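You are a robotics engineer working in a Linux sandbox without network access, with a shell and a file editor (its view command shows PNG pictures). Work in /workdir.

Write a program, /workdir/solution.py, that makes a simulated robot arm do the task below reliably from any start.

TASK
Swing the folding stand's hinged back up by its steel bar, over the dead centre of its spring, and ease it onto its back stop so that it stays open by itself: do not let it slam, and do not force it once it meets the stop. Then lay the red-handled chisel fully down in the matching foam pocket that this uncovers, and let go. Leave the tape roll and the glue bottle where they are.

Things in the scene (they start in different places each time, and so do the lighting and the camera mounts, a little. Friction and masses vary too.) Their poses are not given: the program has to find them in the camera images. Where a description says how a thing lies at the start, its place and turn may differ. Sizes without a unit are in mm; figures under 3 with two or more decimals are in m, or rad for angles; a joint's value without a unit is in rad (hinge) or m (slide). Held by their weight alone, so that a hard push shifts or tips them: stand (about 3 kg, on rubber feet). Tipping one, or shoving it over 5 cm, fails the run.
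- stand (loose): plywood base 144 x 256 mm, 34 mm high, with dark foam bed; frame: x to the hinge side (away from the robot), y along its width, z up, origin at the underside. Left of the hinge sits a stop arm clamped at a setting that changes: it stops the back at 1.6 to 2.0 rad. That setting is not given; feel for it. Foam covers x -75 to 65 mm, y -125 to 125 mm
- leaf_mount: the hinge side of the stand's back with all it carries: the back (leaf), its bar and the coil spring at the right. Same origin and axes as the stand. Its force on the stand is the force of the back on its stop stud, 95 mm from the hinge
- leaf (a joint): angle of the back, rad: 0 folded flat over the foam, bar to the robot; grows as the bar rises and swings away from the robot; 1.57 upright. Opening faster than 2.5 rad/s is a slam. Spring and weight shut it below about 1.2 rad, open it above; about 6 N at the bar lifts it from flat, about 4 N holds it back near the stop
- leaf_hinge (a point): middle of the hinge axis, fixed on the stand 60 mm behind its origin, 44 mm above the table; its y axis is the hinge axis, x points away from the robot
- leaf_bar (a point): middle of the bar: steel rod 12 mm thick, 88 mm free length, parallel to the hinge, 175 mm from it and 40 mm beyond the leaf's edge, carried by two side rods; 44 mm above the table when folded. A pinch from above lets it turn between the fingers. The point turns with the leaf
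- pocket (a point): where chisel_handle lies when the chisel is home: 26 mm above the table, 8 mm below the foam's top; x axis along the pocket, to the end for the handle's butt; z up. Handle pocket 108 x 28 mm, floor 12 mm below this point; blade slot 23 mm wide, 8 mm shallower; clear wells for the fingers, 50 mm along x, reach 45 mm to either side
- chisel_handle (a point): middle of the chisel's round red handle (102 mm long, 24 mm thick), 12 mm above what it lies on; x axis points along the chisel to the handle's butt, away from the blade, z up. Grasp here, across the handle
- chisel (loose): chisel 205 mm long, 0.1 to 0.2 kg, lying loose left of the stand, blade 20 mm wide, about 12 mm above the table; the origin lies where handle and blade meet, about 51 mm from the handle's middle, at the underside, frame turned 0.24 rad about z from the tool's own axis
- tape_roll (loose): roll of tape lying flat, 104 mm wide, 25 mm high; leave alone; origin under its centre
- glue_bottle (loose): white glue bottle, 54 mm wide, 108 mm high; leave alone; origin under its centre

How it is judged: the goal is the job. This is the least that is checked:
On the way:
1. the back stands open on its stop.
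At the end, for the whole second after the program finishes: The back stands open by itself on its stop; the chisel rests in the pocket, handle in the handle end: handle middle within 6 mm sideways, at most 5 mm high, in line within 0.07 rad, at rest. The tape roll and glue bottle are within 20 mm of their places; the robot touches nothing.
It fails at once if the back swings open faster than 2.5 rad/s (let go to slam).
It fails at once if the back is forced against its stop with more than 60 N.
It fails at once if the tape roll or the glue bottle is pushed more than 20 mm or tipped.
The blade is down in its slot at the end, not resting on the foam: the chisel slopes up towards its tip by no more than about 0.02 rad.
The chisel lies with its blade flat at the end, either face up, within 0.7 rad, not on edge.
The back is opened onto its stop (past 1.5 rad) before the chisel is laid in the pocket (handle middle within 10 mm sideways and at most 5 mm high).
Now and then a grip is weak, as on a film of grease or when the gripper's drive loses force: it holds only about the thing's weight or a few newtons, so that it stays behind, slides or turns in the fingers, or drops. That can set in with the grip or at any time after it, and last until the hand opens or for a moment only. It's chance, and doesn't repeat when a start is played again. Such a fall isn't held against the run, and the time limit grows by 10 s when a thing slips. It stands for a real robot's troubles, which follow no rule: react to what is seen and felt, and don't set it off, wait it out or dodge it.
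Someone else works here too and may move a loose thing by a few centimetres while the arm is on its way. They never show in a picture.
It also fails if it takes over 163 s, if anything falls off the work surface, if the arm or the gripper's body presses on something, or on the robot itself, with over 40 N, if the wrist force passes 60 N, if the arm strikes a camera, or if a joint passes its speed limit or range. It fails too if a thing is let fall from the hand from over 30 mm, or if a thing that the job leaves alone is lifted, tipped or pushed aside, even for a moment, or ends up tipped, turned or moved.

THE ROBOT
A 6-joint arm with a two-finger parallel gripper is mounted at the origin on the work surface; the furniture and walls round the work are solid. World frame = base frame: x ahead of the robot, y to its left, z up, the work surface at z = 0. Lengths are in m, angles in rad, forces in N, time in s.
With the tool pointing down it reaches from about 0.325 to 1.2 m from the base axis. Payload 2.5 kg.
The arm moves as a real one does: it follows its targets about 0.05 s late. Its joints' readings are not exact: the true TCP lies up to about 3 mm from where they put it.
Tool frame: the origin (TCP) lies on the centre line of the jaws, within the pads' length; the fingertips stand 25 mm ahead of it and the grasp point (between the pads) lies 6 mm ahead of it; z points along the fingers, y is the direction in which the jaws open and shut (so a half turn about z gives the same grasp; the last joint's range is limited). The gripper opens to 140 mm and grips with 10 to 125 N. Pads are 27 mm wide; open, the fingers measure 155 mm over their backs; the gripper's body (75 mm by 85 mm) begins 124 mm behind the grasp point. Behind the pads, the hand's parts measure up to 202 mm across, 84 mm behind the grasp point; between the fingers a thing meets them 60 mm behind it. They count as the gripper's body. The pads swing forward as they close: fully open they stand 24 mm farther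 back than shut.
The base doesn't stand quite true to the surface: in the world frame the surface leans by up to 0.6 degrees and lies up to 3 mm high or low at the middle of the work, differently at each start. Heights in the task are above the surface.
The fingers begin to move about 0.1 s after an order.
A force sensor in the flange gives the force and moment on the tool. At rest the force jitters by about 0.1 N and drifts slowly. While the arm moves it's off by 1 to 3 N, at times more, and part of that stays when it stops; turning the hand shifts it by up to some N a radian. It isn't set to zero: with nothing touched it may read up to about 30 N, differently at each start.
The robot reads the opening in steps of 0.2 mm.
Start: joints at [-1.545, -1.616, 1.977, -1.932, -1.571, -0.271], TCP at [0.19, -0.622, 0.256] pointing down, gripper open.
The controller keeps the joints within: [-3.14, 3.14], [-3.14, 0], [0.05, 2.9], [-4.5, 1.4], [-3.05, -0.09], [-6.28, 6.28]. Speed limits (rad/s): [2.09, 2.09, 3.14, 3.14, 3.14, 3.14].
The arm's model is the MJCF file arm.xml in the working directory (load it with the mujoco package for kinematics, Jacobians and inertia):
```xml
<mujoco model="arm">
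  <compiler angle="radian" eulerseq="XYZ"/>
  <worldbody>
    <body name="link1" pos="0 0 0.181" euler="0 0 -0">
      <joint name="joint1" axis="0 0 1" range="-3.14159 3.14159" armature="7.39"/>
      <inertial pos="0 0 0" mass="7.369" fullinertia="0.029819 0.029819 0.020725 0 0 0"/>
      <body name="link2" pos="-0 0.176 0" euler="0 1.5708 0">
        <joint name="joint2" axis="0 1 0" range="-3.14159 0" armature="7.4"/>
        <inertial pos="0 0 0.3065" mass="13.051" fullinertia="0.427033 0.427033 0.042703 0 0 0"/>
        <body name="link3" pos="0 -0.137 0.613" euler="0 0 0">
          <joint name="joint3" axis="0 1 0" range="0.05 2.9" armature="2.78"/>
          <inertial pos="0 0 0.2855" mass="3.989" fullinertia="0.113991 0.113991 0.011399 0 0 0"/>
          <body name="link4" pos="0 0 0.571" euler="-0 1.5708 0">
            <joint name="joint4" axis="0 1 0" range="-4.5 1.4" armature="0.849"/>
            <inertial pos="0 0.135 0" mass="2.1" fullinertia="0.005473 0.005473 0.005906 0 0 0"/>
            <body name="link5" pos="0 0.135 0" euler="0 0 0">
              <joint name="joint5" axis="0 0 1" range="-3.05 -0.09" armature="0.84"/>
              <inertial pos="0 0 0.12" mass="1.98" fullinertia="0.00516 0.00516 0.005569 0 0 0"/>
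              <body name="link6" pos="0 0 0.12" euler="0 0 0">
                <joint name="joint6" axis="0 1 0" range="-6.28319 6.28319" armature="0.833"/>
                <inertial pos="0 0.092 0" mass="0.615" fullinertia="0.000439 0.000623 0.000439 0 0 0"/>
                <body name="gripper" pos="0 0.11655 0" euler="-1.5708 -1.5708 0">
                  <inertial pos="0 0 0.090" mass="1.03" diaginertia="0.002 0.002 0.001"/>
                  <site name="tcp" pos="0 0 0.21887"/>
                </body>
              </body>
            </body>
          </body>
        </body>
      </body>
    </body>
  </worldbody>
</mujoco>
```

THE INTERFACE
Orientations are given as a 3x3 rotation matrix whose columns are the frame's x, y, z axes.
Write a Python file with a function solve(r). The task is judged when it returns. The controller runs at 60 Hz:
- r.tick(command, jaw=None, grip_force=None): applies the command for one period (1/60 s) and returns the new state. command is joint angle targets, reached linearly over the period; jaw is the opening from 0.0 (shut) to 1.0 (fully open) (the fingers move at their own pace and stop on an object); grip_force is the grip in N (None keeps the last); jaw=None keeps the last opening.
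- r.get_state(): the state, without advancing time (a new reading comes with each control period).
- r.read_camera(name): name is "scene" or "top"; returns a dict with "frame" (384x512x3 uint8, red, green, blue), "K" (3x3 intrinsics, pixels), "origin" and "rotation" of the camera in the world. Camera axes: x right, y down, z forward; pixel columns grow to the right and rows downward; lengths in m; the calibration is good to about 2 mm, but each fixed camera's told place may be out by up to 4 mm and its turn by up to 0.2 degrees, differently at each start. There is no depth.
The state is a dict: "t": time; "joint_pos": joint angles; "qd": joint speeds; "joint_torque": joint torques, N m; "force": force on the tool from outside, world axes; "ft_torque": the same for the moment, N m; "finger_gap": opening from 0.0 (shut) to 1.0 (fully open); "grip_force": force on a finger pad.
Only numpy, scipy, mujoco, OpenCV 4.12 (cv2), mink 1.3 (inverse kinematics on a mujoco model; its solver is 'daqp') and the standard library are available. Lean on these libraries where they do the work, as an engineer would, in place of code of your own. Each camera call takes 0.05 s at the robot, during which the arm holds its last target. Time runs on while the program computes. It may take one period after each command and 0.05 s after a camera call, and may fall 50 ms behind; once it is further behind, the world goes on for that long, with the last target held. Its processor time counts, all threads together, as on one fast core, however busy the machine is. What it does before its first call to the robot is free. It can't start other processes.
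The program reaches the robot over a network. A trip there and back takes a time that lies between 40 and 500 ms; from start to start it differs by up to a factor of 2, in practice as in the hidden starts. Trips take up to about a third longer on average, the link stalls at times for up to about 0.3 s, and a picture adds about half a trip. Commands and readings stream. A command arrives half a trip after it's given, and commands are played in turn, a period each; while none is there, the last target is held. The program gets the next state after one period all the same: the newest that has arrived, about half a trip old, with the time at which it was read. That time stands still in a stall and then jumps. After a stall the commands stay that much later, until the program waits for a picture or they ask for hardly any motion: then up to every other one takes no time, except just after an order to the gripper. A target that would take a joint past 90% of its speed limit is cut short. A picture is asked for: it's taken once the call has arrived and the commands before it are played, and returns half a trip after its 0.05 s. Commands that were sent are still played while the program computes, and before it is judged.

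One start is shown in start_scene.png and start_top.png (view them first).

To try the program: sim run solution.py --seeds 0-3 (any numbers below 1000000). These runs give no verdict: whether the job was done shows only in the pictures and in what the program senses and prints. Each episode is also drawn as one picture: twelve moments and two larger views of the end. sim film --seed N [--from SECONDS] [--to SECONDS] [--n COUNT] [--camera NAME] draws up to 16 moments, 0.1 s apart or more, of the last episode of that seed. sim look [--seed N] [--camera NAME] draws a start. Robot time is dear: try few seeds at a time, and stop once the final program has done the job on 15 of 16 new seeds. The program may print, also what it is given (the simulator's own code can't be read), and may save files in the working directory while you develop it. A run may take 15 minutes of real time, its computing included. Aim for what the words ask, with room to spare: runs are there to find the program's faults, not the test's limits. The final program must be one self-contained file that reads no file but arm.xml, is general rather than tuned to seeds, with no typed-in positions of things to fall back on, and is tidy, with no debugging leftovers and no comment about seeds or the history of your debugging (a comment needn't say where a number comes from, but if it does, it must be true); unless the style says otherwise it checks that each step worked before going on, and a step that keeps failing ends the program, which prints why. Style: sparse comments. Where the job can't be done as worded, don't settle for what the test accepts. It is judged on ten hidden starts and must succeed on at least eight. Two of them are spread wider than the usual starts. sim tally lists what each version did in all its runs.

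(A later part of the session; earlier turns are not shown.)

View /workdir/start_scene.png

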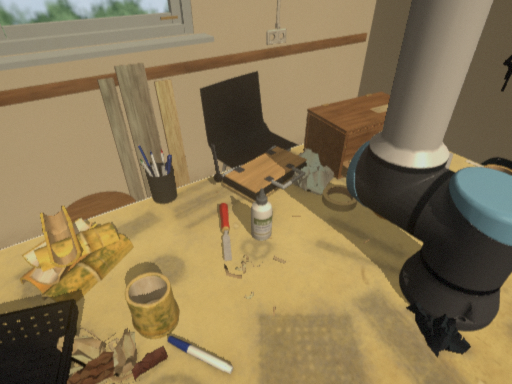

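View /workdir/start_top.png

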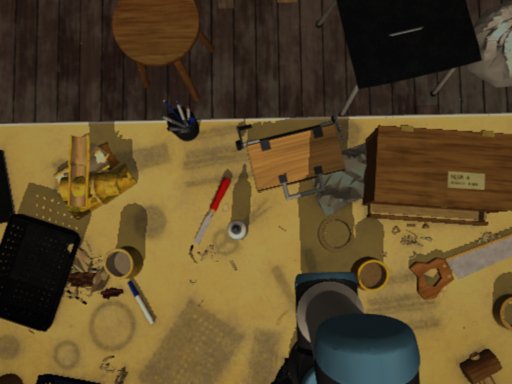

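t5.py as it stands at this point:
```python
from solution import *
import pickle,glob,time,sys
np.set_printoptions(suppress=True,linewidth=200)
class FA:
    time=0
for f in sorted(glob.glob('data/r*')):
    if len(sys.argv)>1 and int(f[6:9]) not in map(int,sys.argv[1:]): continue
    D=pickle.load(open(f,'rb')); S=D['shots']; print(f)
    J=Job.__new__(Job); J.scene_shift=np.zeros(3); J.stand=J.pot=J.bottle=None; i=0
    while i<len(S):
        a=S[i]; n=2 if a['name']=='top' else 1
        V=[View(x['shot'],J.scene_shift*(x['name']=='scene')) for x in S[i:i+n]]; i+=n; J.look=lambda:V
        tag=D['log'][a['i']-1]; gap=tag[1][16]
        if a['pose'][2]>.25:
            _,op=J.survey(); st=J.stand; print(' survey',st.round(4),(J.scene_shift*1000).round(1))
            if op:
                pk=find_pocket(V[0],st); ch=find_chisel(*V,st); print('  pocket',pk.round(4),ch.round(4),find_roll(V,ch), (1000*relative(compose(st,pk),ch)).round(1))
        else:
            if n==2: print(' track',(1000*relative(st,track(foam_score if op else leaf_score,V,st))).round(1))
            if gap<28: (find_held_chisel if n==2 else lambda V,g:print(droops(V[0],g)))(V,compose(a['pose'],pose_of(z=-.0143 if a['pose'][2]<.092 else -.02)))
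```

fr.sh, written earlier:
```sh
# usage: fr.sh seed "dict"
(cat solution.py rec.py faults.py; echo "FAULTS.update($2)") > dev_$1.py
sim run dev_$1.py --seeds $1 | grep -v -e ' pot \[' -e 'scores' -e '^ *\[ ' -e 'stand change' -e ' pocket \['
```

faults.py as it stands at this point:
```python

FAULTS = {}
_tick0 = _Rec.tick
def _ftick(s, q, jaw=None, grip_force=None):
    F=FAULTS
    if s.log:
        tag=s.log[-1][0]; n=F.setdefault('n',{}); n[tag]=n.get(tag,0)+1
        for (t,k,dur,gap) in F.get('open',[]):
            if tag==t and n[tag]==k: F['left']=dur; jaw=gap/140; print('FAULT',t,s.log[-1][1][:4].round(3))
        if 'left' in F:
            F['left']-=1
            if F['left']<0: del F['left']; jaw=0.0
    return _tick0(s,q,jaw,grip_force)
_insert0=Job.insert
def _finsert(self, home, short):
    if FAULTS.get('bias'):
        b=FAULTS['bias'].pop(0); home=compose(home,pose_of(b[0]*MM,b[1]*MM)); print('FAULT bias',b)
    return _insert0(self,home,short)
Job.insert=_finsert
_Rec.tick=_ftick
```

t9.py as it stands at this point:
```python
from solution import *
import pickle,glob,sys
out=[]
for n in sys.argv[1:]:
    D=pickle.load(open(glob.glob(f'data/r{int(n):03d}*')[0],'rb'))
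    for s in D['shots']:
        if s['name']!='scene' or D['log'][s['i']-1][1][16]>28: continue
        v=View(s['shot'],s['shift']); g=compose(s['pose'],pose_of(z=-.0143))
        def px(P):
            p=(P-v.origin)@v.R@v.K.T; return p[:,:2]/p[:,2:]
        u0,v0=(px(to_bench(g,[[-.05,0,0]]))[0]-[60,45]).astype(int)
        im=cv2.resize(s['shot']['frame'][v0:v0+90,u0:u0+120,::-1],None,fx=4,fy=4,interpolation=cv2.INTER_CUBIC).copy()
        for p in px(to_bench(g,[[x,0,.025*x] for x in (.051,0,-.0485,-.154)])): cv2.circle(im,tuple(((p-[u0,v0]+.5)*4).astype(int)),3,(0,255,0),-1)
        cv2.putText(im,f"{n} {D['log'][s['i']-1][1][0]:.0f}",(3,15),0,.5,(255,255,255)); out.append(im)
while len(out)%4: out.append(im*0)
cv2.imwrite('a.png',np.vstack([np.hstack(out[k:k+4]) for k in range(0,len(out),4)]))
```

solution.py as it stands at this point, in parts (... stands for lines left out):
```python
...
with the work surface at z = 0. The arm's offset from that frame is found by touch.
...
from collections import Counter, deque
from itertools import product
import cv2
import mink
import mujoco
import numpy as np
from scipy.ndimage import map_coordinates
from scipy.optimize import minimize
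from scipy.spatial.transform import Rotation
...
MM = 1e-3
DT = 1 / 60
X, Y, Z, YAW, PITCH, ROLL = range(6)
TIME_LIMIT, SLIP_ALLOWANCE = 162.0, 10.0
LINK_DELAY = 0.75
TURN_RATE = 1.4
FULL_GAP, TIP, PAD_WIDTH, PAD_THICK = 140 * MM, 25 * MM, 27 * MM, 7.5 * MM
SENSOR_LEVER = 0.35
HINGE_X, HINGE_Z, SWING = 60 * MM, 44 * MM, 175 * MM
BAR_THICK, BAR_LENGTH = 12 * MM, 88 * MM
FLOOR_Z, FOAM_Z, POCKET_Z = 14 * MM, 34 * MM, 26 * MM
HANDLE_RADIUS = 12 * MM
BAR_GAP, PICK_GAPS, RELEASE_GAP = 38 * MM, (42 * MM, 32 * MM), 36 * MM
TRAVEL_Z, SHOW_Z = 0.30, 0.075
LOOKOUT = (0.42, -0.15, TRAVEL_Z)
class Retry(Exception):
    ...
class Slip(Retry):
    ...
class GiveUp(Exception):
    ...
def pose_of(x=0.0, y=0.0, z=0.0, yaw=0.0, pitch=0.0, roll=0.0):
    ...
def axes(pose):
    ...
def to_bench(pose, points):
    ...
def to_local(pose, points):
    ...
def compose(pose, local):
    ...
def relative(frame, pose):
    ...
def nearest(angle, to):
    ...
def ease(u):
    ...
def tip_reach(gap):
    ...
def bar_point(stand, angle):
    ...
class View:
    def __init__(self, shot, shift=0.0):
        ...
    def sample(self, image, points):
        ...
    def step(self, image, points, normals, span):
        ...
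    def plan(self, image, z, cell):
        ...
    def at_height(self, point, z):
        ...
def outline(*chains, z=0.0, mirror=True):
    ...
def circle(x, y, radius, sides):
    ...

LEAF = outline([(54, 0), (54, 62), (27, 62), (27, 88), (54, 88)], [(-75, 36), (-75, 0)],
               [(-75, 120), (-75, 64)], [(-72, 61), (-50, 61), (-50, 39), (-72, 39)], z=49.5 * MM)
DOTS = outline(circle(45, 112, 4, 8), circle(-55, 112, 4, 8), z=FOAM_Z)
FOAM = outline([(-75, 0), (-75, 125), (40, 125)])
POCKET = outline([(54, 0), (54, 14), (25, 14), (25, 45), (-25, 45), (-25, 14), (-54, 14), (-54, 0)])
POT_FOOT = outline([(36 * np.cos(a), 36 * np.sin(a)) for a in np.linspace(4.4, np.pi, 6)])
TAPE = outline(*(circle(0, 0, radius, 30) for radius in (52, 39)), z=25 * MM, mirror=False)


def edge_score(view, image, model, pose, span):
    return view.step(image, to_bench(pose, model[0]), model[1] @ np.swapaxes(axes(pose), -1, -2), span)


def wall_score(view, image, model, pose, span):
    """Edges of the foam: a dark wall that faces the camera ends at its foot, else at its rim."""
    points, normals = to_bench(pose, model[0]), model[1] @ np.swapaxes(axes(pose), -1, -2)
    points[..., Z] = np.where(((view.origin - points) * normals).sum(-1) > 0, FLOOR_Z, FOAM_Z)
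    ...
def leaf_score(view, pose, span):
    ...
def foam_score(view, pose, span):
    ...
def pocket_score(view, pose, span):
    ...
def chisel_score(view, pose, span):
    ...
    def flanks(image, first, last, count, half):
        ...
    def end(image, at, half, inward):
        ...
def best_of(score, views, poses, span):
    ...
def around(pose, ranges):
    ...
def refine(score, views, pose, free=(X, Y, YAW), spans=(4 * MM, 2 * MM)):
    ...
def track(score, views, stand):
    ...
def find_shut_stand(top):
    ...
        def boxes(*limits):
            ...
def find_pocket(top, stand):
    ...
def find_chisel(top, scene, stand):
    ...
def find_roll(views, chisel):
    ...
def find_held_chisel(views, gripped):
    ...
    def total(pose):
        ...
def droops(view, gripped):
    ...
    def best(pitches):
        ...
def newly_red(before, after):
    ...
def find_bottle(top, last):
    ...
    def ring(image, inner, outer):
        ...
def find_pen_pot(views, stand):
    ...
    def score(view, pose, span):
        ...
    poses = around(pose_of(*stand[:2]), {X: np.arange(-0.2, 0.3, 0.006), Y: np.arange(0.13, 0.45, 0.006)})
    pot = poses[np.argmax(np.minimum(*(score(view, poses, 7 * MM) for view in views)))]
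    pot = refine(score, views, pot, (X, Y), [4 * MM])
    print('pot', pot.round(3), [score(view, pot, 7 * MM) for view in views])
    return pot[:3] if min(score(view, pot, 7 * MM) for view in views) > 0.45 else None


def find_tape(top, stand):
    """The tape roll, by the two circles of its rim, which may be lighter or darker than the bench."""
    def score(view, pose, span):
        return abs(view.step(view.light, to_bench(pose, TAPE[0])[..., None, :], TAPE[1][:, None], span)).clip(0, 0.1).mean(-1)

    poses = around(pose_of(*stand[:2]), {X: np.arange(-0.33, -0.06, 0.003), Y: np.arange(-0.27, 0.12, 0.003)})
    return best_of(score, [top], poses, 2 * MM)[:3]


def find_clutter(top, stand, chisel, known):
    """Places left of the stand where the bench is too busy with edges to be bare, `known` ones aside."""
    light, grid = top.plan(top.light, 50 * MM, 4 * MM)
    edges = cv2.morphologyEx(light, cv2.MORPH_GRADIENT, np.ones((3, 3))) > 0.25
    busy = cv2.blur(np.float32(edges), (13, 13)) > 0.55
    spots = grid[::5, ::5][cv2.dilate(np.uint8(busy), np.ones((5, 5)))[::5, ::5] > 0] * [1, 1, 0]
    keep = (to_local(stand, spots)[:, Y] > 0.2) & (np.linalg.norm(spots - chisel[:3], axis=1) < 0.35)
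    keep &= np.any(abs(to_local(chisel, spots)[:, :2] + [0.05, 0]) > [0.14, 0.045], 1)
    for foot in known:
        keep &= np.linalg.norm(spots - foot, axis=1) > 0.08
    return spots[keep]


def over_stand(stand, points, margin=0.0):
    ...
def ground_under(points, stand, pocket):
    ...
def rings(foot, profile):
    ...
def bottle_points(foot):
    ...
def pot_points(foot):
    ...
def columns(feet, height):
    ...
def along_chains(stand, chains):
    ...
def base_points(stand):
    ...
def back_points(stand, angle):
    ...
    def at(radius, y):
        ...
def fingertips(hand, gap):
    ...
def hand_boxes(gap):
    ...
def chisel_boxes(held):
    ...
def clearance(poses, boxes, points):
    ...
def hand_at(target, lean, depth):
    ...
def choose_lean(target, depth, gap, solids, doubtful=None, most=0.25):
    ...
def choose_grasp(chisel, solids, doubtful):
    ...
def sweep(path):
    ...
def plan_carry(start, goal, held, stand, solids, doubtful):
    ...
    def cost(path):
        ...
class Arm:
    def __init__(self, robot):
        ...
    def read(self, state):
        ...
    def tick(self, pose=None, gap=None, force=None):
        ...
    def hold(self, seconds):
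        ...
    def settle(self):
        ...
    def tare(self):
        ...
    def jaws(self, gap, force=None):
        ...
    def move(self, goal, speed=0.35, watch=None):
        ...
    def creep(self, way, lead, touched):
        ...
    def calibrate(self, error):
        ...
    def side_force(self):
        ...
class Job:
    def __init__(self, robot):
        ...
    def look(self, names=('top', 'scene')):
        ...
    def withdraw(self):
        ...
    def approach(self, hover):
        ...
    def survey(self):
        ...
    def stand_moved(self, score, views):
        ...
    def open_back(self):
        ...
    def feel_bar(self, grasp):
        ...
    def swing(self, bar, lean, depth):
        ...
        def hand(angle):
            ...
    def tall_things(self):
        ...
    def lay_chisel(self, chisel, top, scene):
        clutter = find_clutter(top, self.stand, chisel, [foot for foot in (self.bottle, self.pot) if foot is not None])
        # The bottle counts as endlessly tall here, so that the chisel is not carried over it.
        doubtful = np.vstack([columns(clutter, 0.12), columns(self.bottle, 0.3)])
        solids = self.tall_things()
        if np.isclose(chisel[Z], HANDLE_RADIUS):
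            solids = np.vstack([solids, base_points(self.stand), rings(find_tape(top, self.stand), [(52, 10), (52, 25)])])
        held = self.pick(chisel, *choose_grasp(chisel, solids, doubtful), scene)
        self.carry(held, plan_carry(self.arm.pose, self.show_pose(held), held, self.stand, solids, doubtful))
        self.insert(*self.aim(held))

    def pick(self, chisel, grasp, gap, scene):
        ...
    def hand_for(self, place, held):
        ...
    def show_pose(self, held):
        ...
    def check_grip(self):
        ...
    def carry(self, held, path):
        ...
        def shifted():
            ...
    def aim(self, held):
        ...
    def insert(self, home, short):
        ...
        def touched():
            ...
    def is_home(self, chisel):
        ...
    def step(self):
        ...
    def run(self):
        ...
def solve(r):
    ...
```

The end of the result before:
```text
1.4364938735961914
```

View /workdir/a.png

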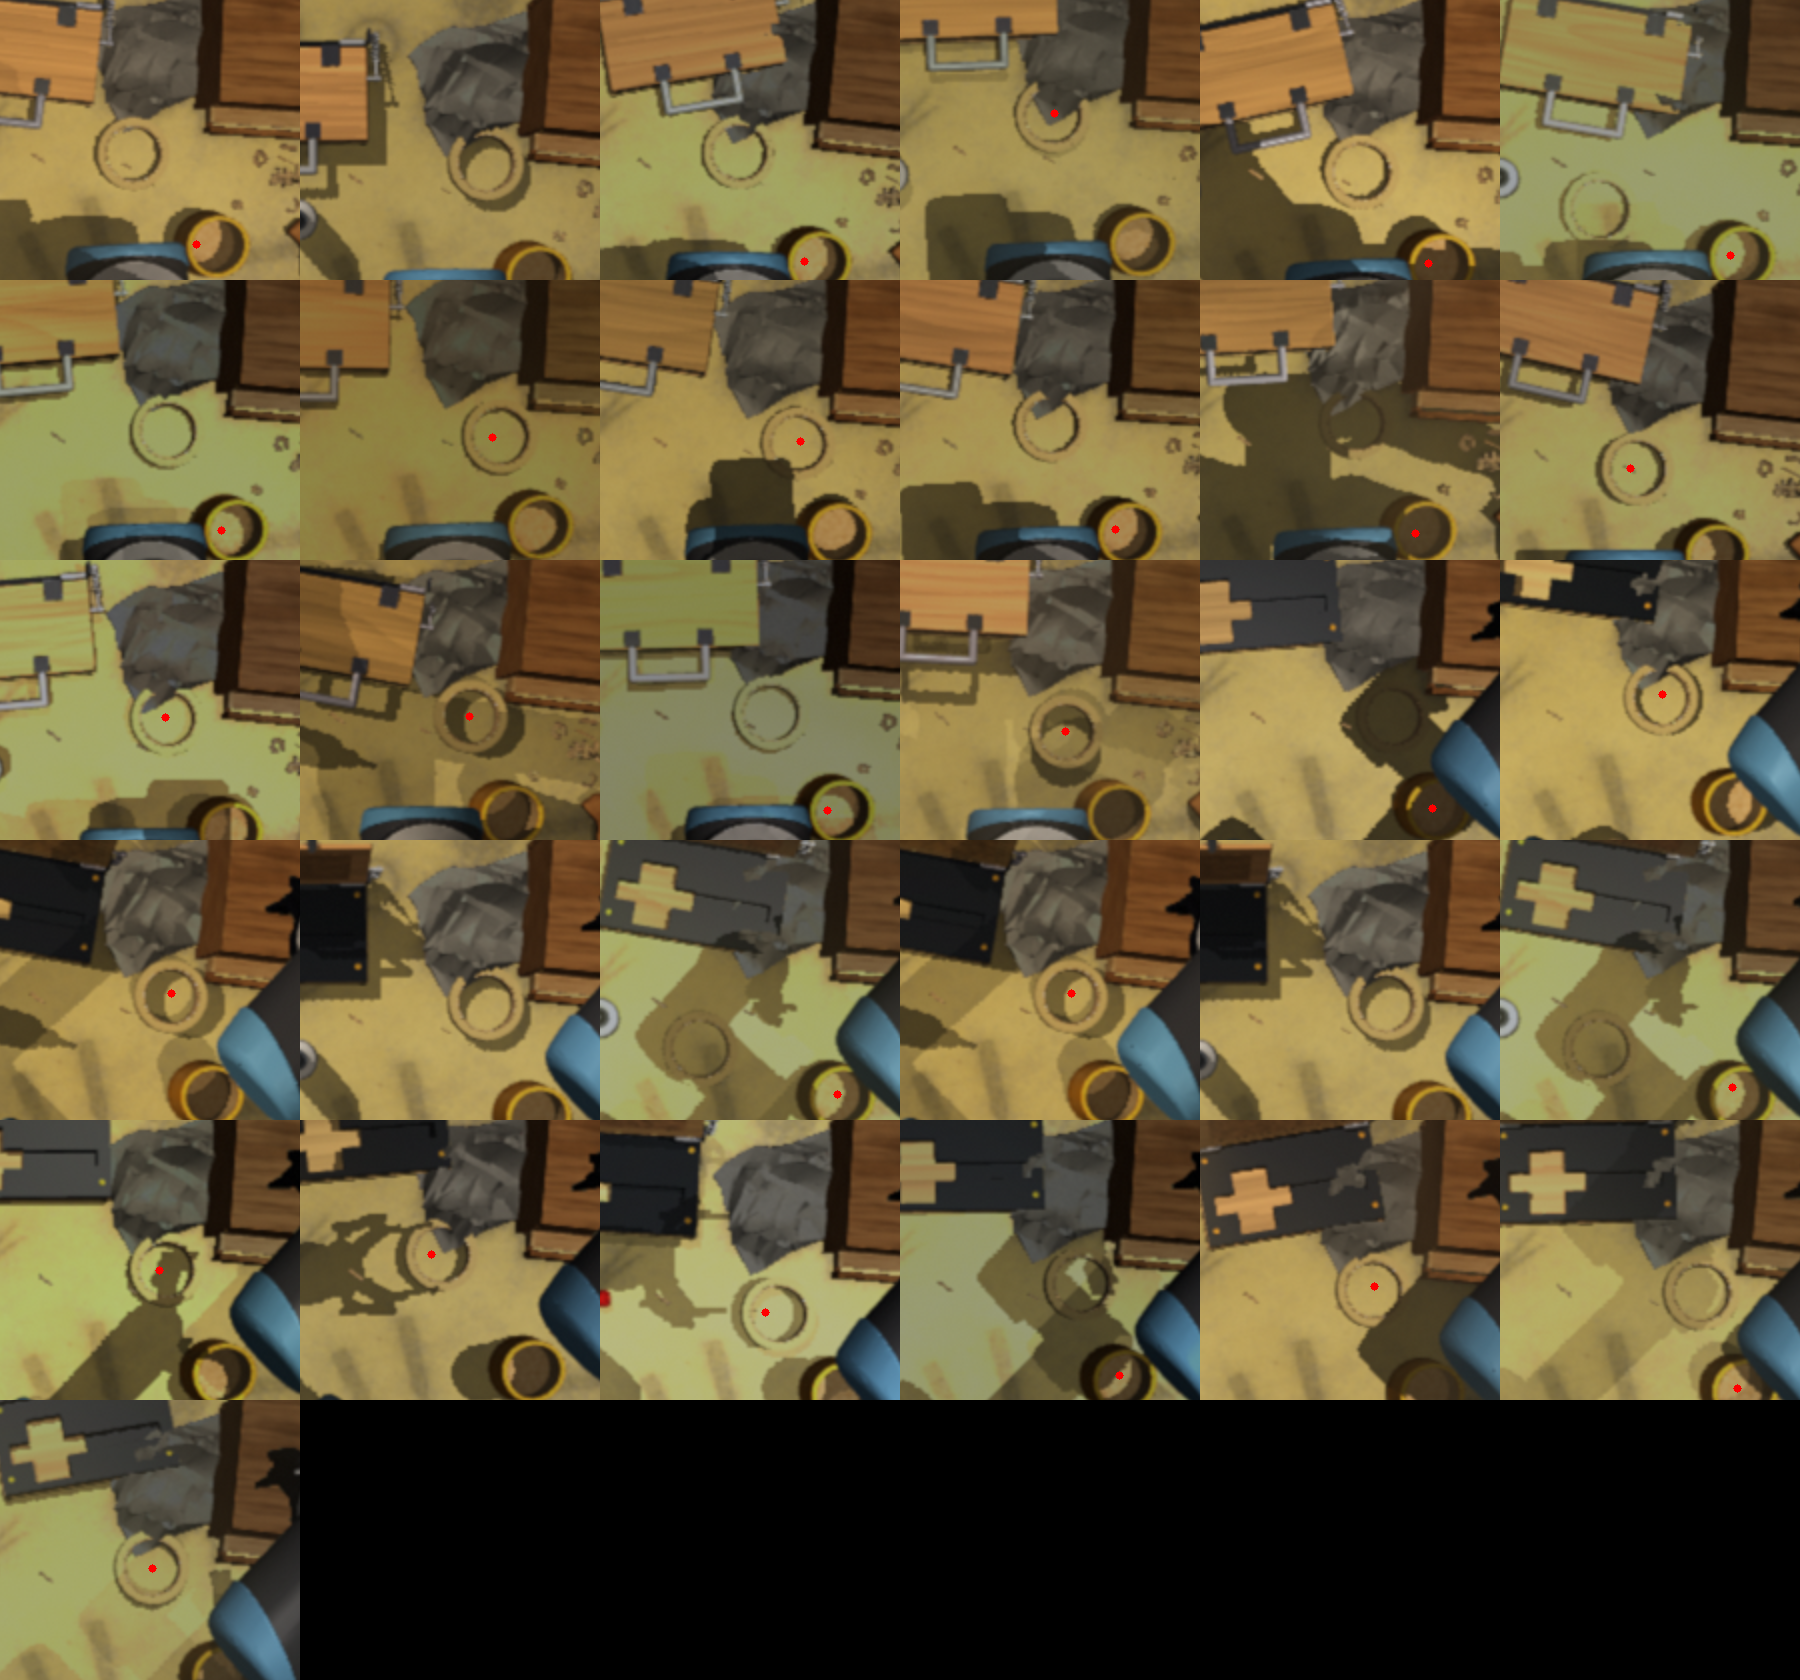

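```bash
cd /workdir; python - <<'E'
s=open('solution.py').read()
def rep(a,b):
    global s
    assert s.count(a)==1,(a,s.count(a)); s=s.replace(a,b)
def between(a,b,new):
    global s
    i=s.index(a); j=s.index(b,i) if b else len(s); s=s[:i]+new+s[j:]
between("def find_tape","def find_clutter","")
between("TAPE = outline","\n\ndef edge_score","")
rep(", rings(find_tape(top, self.stand), [(52, 10), (52, 25)])])","])")
open('solution.py','w').write(s)
s=open('faults.py').read()
s=s.replace("    if FAULTS.get('bias')","""    if FAULTS.get('dump'):
        d=FAULTS['dump'].pop(0); a=self.arm; p=compose(home,pose_of(d[0]*MM,d[1]*MM,d[2]*MM,d[3])); print('FAULT dump',d)
        a.move(np.r_[p[:2],a.pose[Z],p[3:]],.1); a.move(p,.05); a.jaws(RELEASE_GAP,10); return
    if FAULTS.get('bias')""")
open('faults.py','w').write(s)
E
python -c "import ast;ast.parse(open('/workdir/solution.py').read())"; python t5.py 14 | tail -3
bash fr.sh 41 "dict(open=[('carry',150,9,22.6)],bias=[(5,0)])" > o41 &
sleep 5; bash fr.sh 43 "dict(open=[('swing',60,30,18)],dump=[(0,0,19,0.05)])" > o42 & wait; cat o41 o42
```

```text
 survey [0.56   0.0962 0.     0.0055 0.     0.    ] [-0.7  8.7  0. ]
rolls [-44. -46. -43. -39. -32. -26. -21. -17. -13.  -7.   0.   6.   7.  -1. -19. -29. -21. -21. -25. -33. -40.]
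  pocket [-0.0206  0.0535  0.026   1.5708  0.      0.    ] [0.5392 0.1503 0.0301 1.5704 0.0046 0.    ] 0.0 [ 0.7 -0.1  4.1 -5.9  4.6 -0. ]
seed 41: ran (128.94 s, 4.03 s of it while the program computed)
  peaks (forces smoothed over 0.04 s; joint_speed as a share of its limit): {'wrist_N': 18.41, 'joint_speed': 0.64}; upsets: ['stand was moved 15 mm at 5.6 s']
  printed:
    stand [0.5386 0.0684 0.     0.1732 0.     0.    ] False bottle [0.384 0.273 0.   ] 1.8833
    8 s: the stand was moved
    stand [0.54   0.0533 0.     0.1723 0.     0.    ] False bottle [0.384 0.273 0.   ] 13.1417
    offset [3.  0.3 0. ] 32.0
    the back met its stop at 1.94 rad
    stand [0.5392 0.0529 0.     0.173  0.     0.    ] True bottle [0.384 0.273 0.   ] 47.525
    chisel [0.4976 0.3467 0.012  2.3416 0.     0.    ]
    home error [243.4 -29.4 -14.  597.8   0.    0. ] [285.5  -0.7 -14. ] [ 116.1 -116.1  -14. ]
    grasp 0.054056935 0.042 [0.    0.    0.014 0.    0.    0.   ]
    offset [3.  0.3 1.5] True 64.9833
    path [[ 0.48   0.365  0.031 -3.942  0.     0.   ]
    look 2 True 0.0336163344516649 67.6
    droop 17.699474 63.75729
    look 4 True -0.0068789950597647476 69.475
    droop 13.935114 83.61865
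    FAULT carry [70.892  0.48   0.36   0.089]
    look 5 False -14.285863814510407 71.5667
    droop 51.044563 16.16102
    76 s: the chisel drooped in the fingers
    stand [0.5392 0.0528 0.     0.1731 0.     0.    ] True bottle [0.384 0.273 0.   ] 81.0083
    rolls [-51. -40. -29. -19. -11.  -6.  -3.  -2.  -1.  -0.   0.  -1.  -7. -17. -31. -46. -57. -64. -66. -64. -59.]
    chisel [0.4785 0.3667 0.012  2.3442 0.     0.    ]
    home error [266.5 -14.  -14.  600.3   0.    0. ] [308.6  14.8 -14. ] [ 139.4 -101.   -14. ]
    grasp 0.054142065 0.042 [ 0.     0.     0.014 -0.     0.     0.   ]
    offset [3.  0.3 1.3] True 93.15
    path [[ 0.478  0.367  0.031 -3.939  0.     0.   ]
    look 2 True 0.012314396568697816 95.4583
    droop 19.386875 61.802773
    look 4 True -0.006859547837478885 97.15
    droop 12.952702 83.04782
    held [-1.   0.  -1.8  0.  -1.9  0. ] 79.0 76.0
    FAULT bias (5, 0)
    insert 19.8 0 [-2.5  0.9  3.8] [0.11 0.54 0.02] 109.75
    peak [-5.7  0.3  1.1]
    insert 14.4 0 [-1.1  0.7  0.3] [0.02 0.44 0.  ] 113.925
    peak [-1.9  0.8  0.9]
    insert 3.0 0 [0.6 1.6 7.7] [ 0.57 -0.19 -0.03] 121.0167
    stand [0.5392 0.0528 0.     0.1734 0.     0.    ] True bottle [0.384 0.273 0.   ] 126.725
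    rolls [-16. -16. -16. -14. -11.  -8.  -6.  -5.  -3.  -2.   0.   1.  -0.  -4.  -9. -16. -18. -17. -16. -16. -16.]
    chisel [0.508  0.1051 0.0306 1.7493 0.0172 0.    ]
    home error [ 3.7  1.9  4.6  5.1 17.2 -0. ] [54.7  2.2  3.7] [-150.3    1.2    7.2]
    done: the back is open and the chisel is in its pocket
    data/r019_0191.pkl
seed 41 drawn, picture: /workdir/pics/film_19_41.png
1 run
seed 43: ran (89.78 s, 3.27 s of it while the program computed)
  peaks (forces smoothed over 0.04 s; joint_speed as a share of its limit): {'wrist_N': 17.58, 'joint_speed': 0.41}
  printed:
    stand [0.5688 0.0423 0.     0.1804 0.     0.    ] False bottle [0.276 0.285 0.   ] 1.8833
    offset [ 0.3 -0.6  0. ] 23.85
    FAULT swing [25.933  0.457  0.022  0.073]
    27 s: the bar slipped from the fingers
    stand [0.569  0.0424 0.     0.1806 0.     0.    ] False bottle [0.276 0.285 0.   ] 31.35
    the back met its stop at 1.83 rad
    stand [0.569  0.0421 0.     0.1829 0.     0.    ] True bottle [0.276 0.285 0.   ] 51.8333
    chisel [0.3449 0.3582 0.012  1.5552 0.     0.    ]
    home error [ 298.2  143.5  -14.  -198.4    0.     0. ] [348.2 133.4 -14. ] [147.2 173.9 -14. ]
    grasp 0.029930277 0.042 [0.    0.    0.014 0.    0.    0.   ]
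    offset [ 0.3 -0.6  2.4] True 68.5333
    path [[0.345 0.358 0.031 1.555 0.    0.   ]
     [0.426 0.158 0.089 1.754 0.    0.   ]] 69.7417
    look 2 True 0.1030586401839173 70.8417
    droop 9.546755 47.26349
    look 4 True -0.0005301392502587987 74.8333
    droop 12.065229 53.84453
    held [-1.2  0.  -1.5  0.   4.7  0. ] 86.0 85.0
    FAULT dump (0, 0, 19, 0.05)
    stand [0.5691 0.0421 0.     0.1835 0.     0.    ] True bottle [0.276 0.285 0.   ] 87.5917
    rolls [-14. -15. -15. -12.  -8.  -6.  -4.  -3.  -2.  -1.   0.  -0.  -2.  -5. -10. -16. -18. -18. -16. -13. -13.]
    chisel [0.5419 0.0917 0.0282 1.7516 0.0039 0.    ]
    home error [ 0.3 -1.7  2.2 -2.7  3.9  0. ] [51.3 -1.8  2. ] [-153.7   -1.3    2.8]
    done: the back is open and the chisel is in its pocket
    data/r018_2113.pkl
seed 43 drawn, picture: /workdir/pics/film_20_43.png
1 run
```

```bash
cd /workdir; bash fr.sh 44 "dict(dump=[(9,0,22,0)])" > o41 &
sleep 5; bash fr.sh 45 "dict(dump=[(0,0,17,0.13)])" > o42 & wait; cat o41 o42 | grep -v -e droop -e look
```

```text
seed 44: ran (103.67 s, 3.41 s of it while the program computed)
  peaks (forces smoothed over 0.04 s; joint_speed as a share of its limit): {'wrist_N': 24.61, 'joint_speed': 0.54}
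  printed:
    stand [0.5798 0.1054 0.     0.2394 0.     0.    ] False bottle [0.357 0.234 0.   ] 1.3833
    offset [-3.2  1.   0. ] 20.75
    the back met its stop at 1.66 rad
    stand [0.5798 0.1056 0.     0.2354 0.     0.    ] True bottle [0.357 0.234 0.   ] 33.8333
    chisel [ 0.4103  0.3441  0.012  -1.606   0.      0.    ]
    home error [ 218.4   89.3  -14.  2870.9    0.     0. ] [169.3 102.9 -14. ] [366.8  48.1 -14. ]
    grasp 0.065158874 0.042 [0.    0.    0.014 0.    0.    0.   ]
    offset [-3.2  1.  -2. ] True 51.1333
    path [[ 0.41   0.344  0.031 -1.606  0.     0.   ]
    held [ -1.9  -0.   -1.7  -0.  -19.7  -0. ] 92.0 80.0
    FAULT dump (9, 0, 22, 0)
    stand [0.5799 0.1056 0.     0.2346 0.     0.    ] True bottle [0.357 0.234 0.   ] 71.2917
    rolls [-23. -23. -21. -17. -13. -11. -10.  -8.  -6.  -3.   0.   2.   1.  -3. -12. -18. -16. -16. -17. -19. -21.]
    chisel [ 0.5464  0.1603  0.0418  1.8075 -0.0964  0.    ]
    home error [  8.   -0.   15.8   2.1 -96.4   0. ] [58.8  0.1 20.7] [-145.3   -0.4    1. ]
    grasp 0.023917075 0.042 [-0.    -0.     0.014 -0.     0.    -0.   ]
    offset [-3.2  1.  -2. ] False 79.1417
    path [[ 0.547  0.159  0.06  -4.476 -0.096 -0.   ]
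    held [ -1.   -0.    0.2   0.  -11.2   0. ] 92.0 92.0
    insert 2.6 0 [0.9 5.3 9.9] [ 1.59 -0.38 -0.01] 96.2417
    stand [0.5798 0.1056 0.     0.235  0.     0.    ] True bottle [0.357 0.234 0.   ] 101.8083
    rolls [-18. -18. -16. -13. -11. -10.  -9.  -8.  -7.  -4.   0.   4.   7.   6.  -1. -13. -10.  -7.  -8. -12. -16.]
    chisel [ 0.548   0.1518  0.03    1.8051 -0.01    0.    ]
    home error [ -0.7   0.3   4.   -0.8 -10.    0. ] [50.3  0.2  4.5] [-154.7    0.4    2.4]
    done: the back is open and the chisel is in its pocket
    data/r021_6776.pkl
seed 44 drawn, picture: /workdir/pics/film_21_44.png
1 run
seed 45: ran (70.8 s, 2.04 s of it while the program computed)
  peaks (forces smoothed over 0.04 s; joint_speed as a share of its limit): {'wrist_N': 26.18, 'joint_speed': 0.75}
  printed:
    stand [0.5677 0.0397 0.     0.165  0.     0.    ] False bottle [0.324 0.288 0.   ] 1.3333
    offset [-4.1  3.9  0. ] 20.925
    the back met its stop at 1.80 rad
    stand [0.5676 0.0398 0.     0.1628 0.     0.    ] True bottle [0.324 0.288 0.   ] 34.5667
    chisel [0.4346 0.2897 0.012  3.6231 0.     0.    ]
    home error [ 215.4   70.2  -14.  1889.5    0.     0. ] [199.4 118.7 -14. ] [263.7 -76.  -14. ]
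    grasp 0.05202699 0.042 [0.    0.    0.014 0.    0.    0.   ]
    offset [-4.1  3.9  3.1] True 46.575
    path [[ 0.435  0.29   0.031 -2.66   0.     0.   ]
    held [  1.1  -0.    3.3  -0.  -17.6   0. ] 84.0 81.0
    FAULT dump (0, 0, 17, 0.13)
    stand [0.5676 0.0398 0.     0.1631 0.     0.    ] True bottle [0.324 0.288 0.   ] 68.9083
    rolls [ -6.  -6.  -6.  -5.  -4.  -3.  -2.  -1.  -0.   0.   0.  -1.  -3.  -5.  -7.  -9. -10. -10.  -8.  -7.  -6.]
    chisel [0.5373 0.0902 0.0305 1.7547 0.0103 0.    ]
    home error [ 2.   1.2  4.5 20.8 10.3  0. ] [53.   2.2  4. ] [-152.    -2.     6.1]
    done: the back is open and the chisel is in its pocket
    data/r020_5669.pkl
seed 45 drawn, picture: /workdir/pics/film_22_45.png
1 run
```

```bash
cd /workdir; cat > fin.py <<'E'
from solution import *
import pickle,glob,sys
out=[]
for n in sys.argv[1:]:
    S=pickle.load(open(glob.glob(f'data/r{int(n):03d}*')[0],'rb'))['shots']; a,b=S[-2:]; pk=compose(b['stand'],b['pocket']); row=[]
    for s in (a,b):
        v=View(s['shot'],s['shift']*(s['name']=='scene')); g=np.stack(np.meshgrid(np.arange(110,-190,-.65)*MM,np.arange(60,-60,-.65)*MM,[.008]),-1); P=to_bench(pk,g.reshape(-1,3))
        im=np.stack([v.sample(s['shot']['frame'][...,k].astype('f'),P).reshape(g.shape[:2]) for k in (2,1,0)],-1); im=(255*(im/255)**.6).astype('u1')[::-1].copy()
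        for x in (-60,-158):
            for y in (-11.5,11.5): cv2.circle(im,(int((110-x)/.65),int((60-y)/.65)),1,(0,255,0),-1)
        cv2.putText(im,n,(3,15),0,.5,(255,255,255)); row.append(im)
    out.append(np.hstack(row))
while len(out)%2: out.append(out[0]*0)
cv2.imwrite('a.png',np.vstack([np.hstack(out[k:k+2]) for k in range(0,len(out),2)]))
E
python fin.py 8 9 10 11 12 13 14 16 17 18 19 20 21; sim film --seed 45 --from 61 --to 66 --n 8
```

View /workdir/a.png

View /workdir/pics/film_22_45.png

```text
picture: /workdir/pics/part_2_45.png
```

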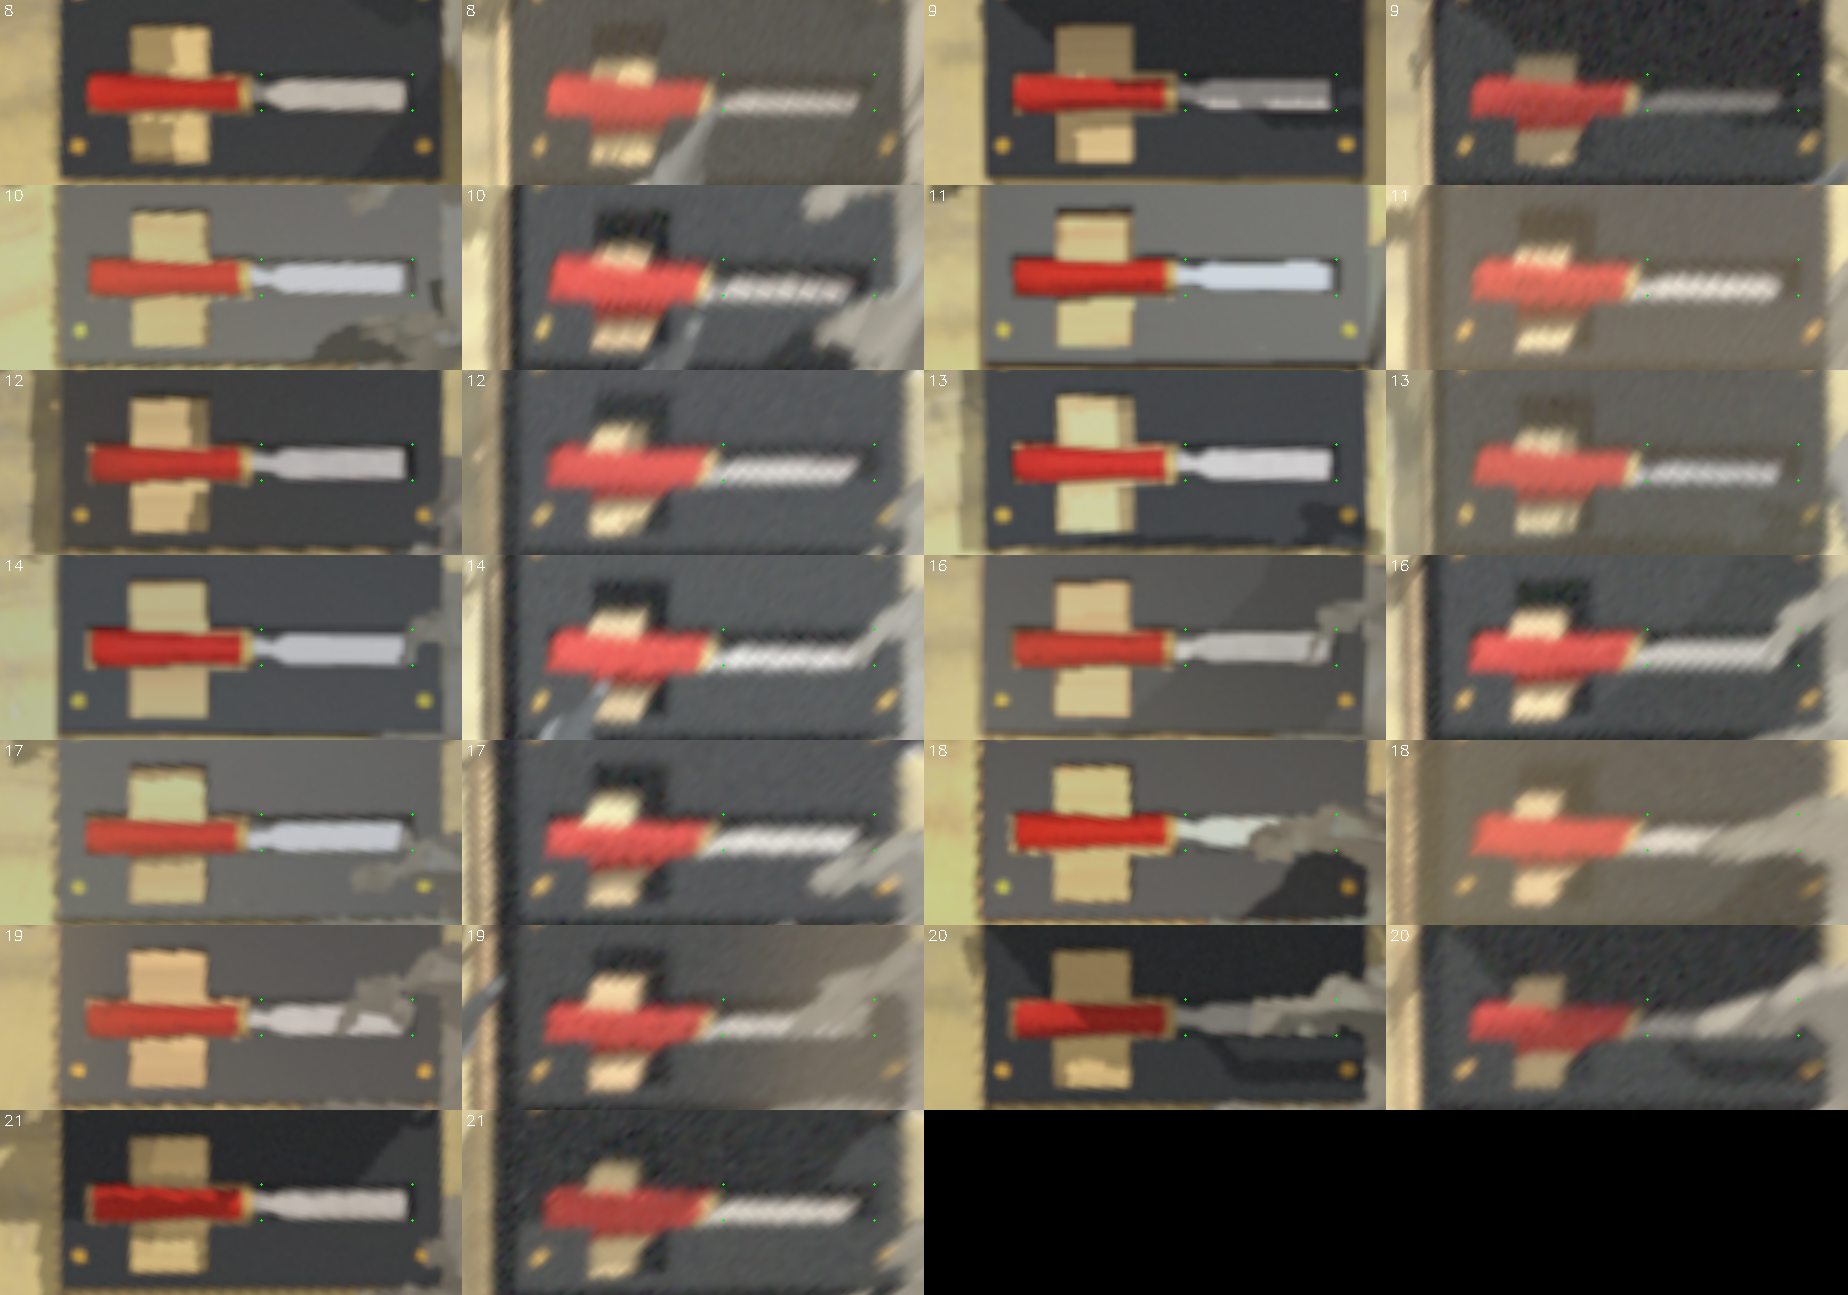

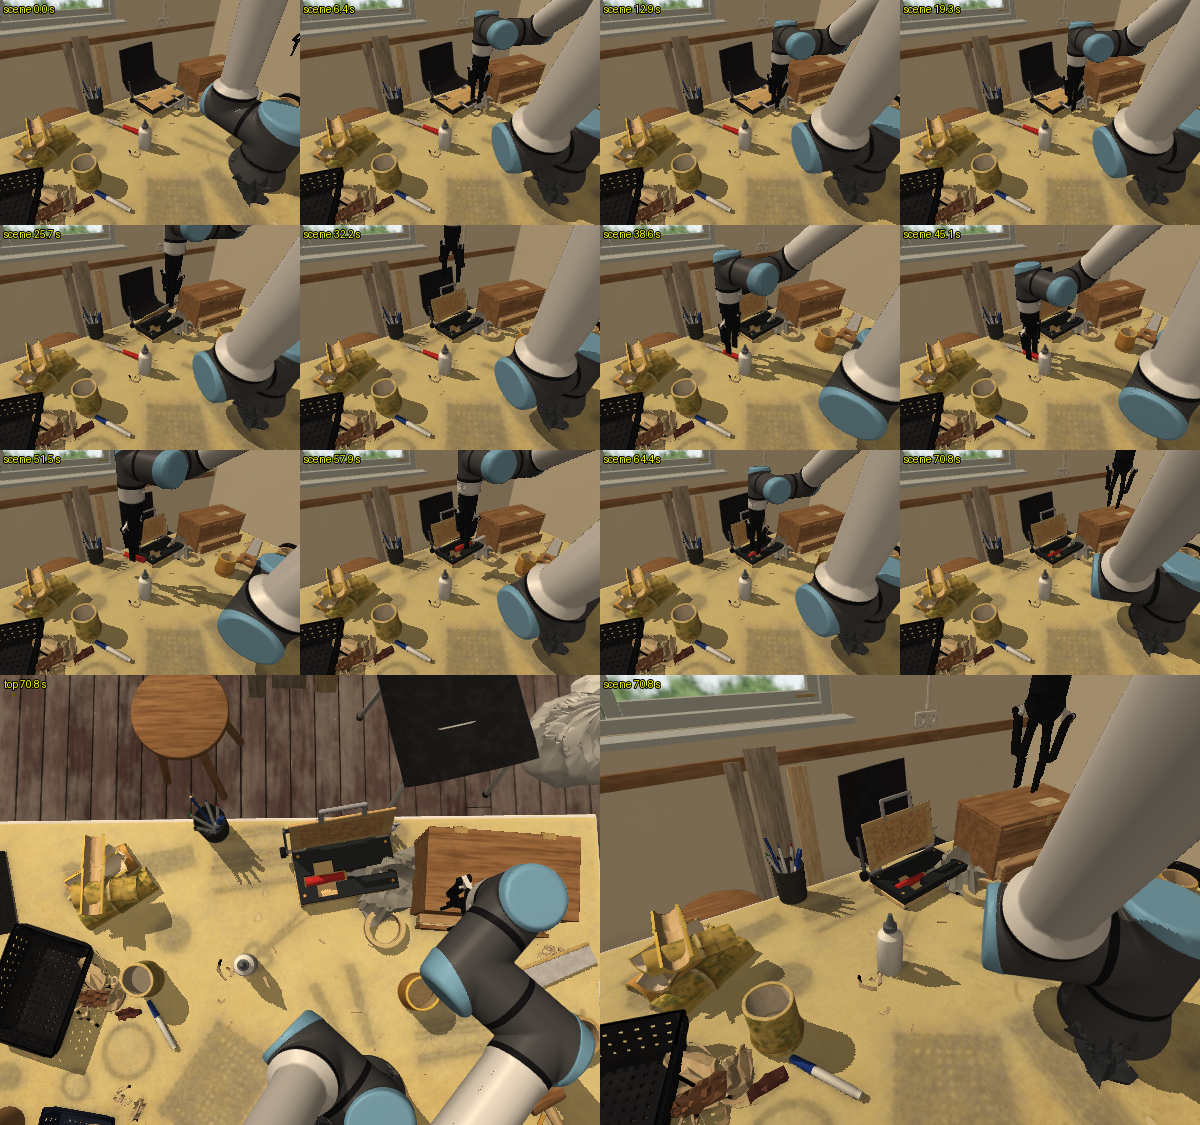

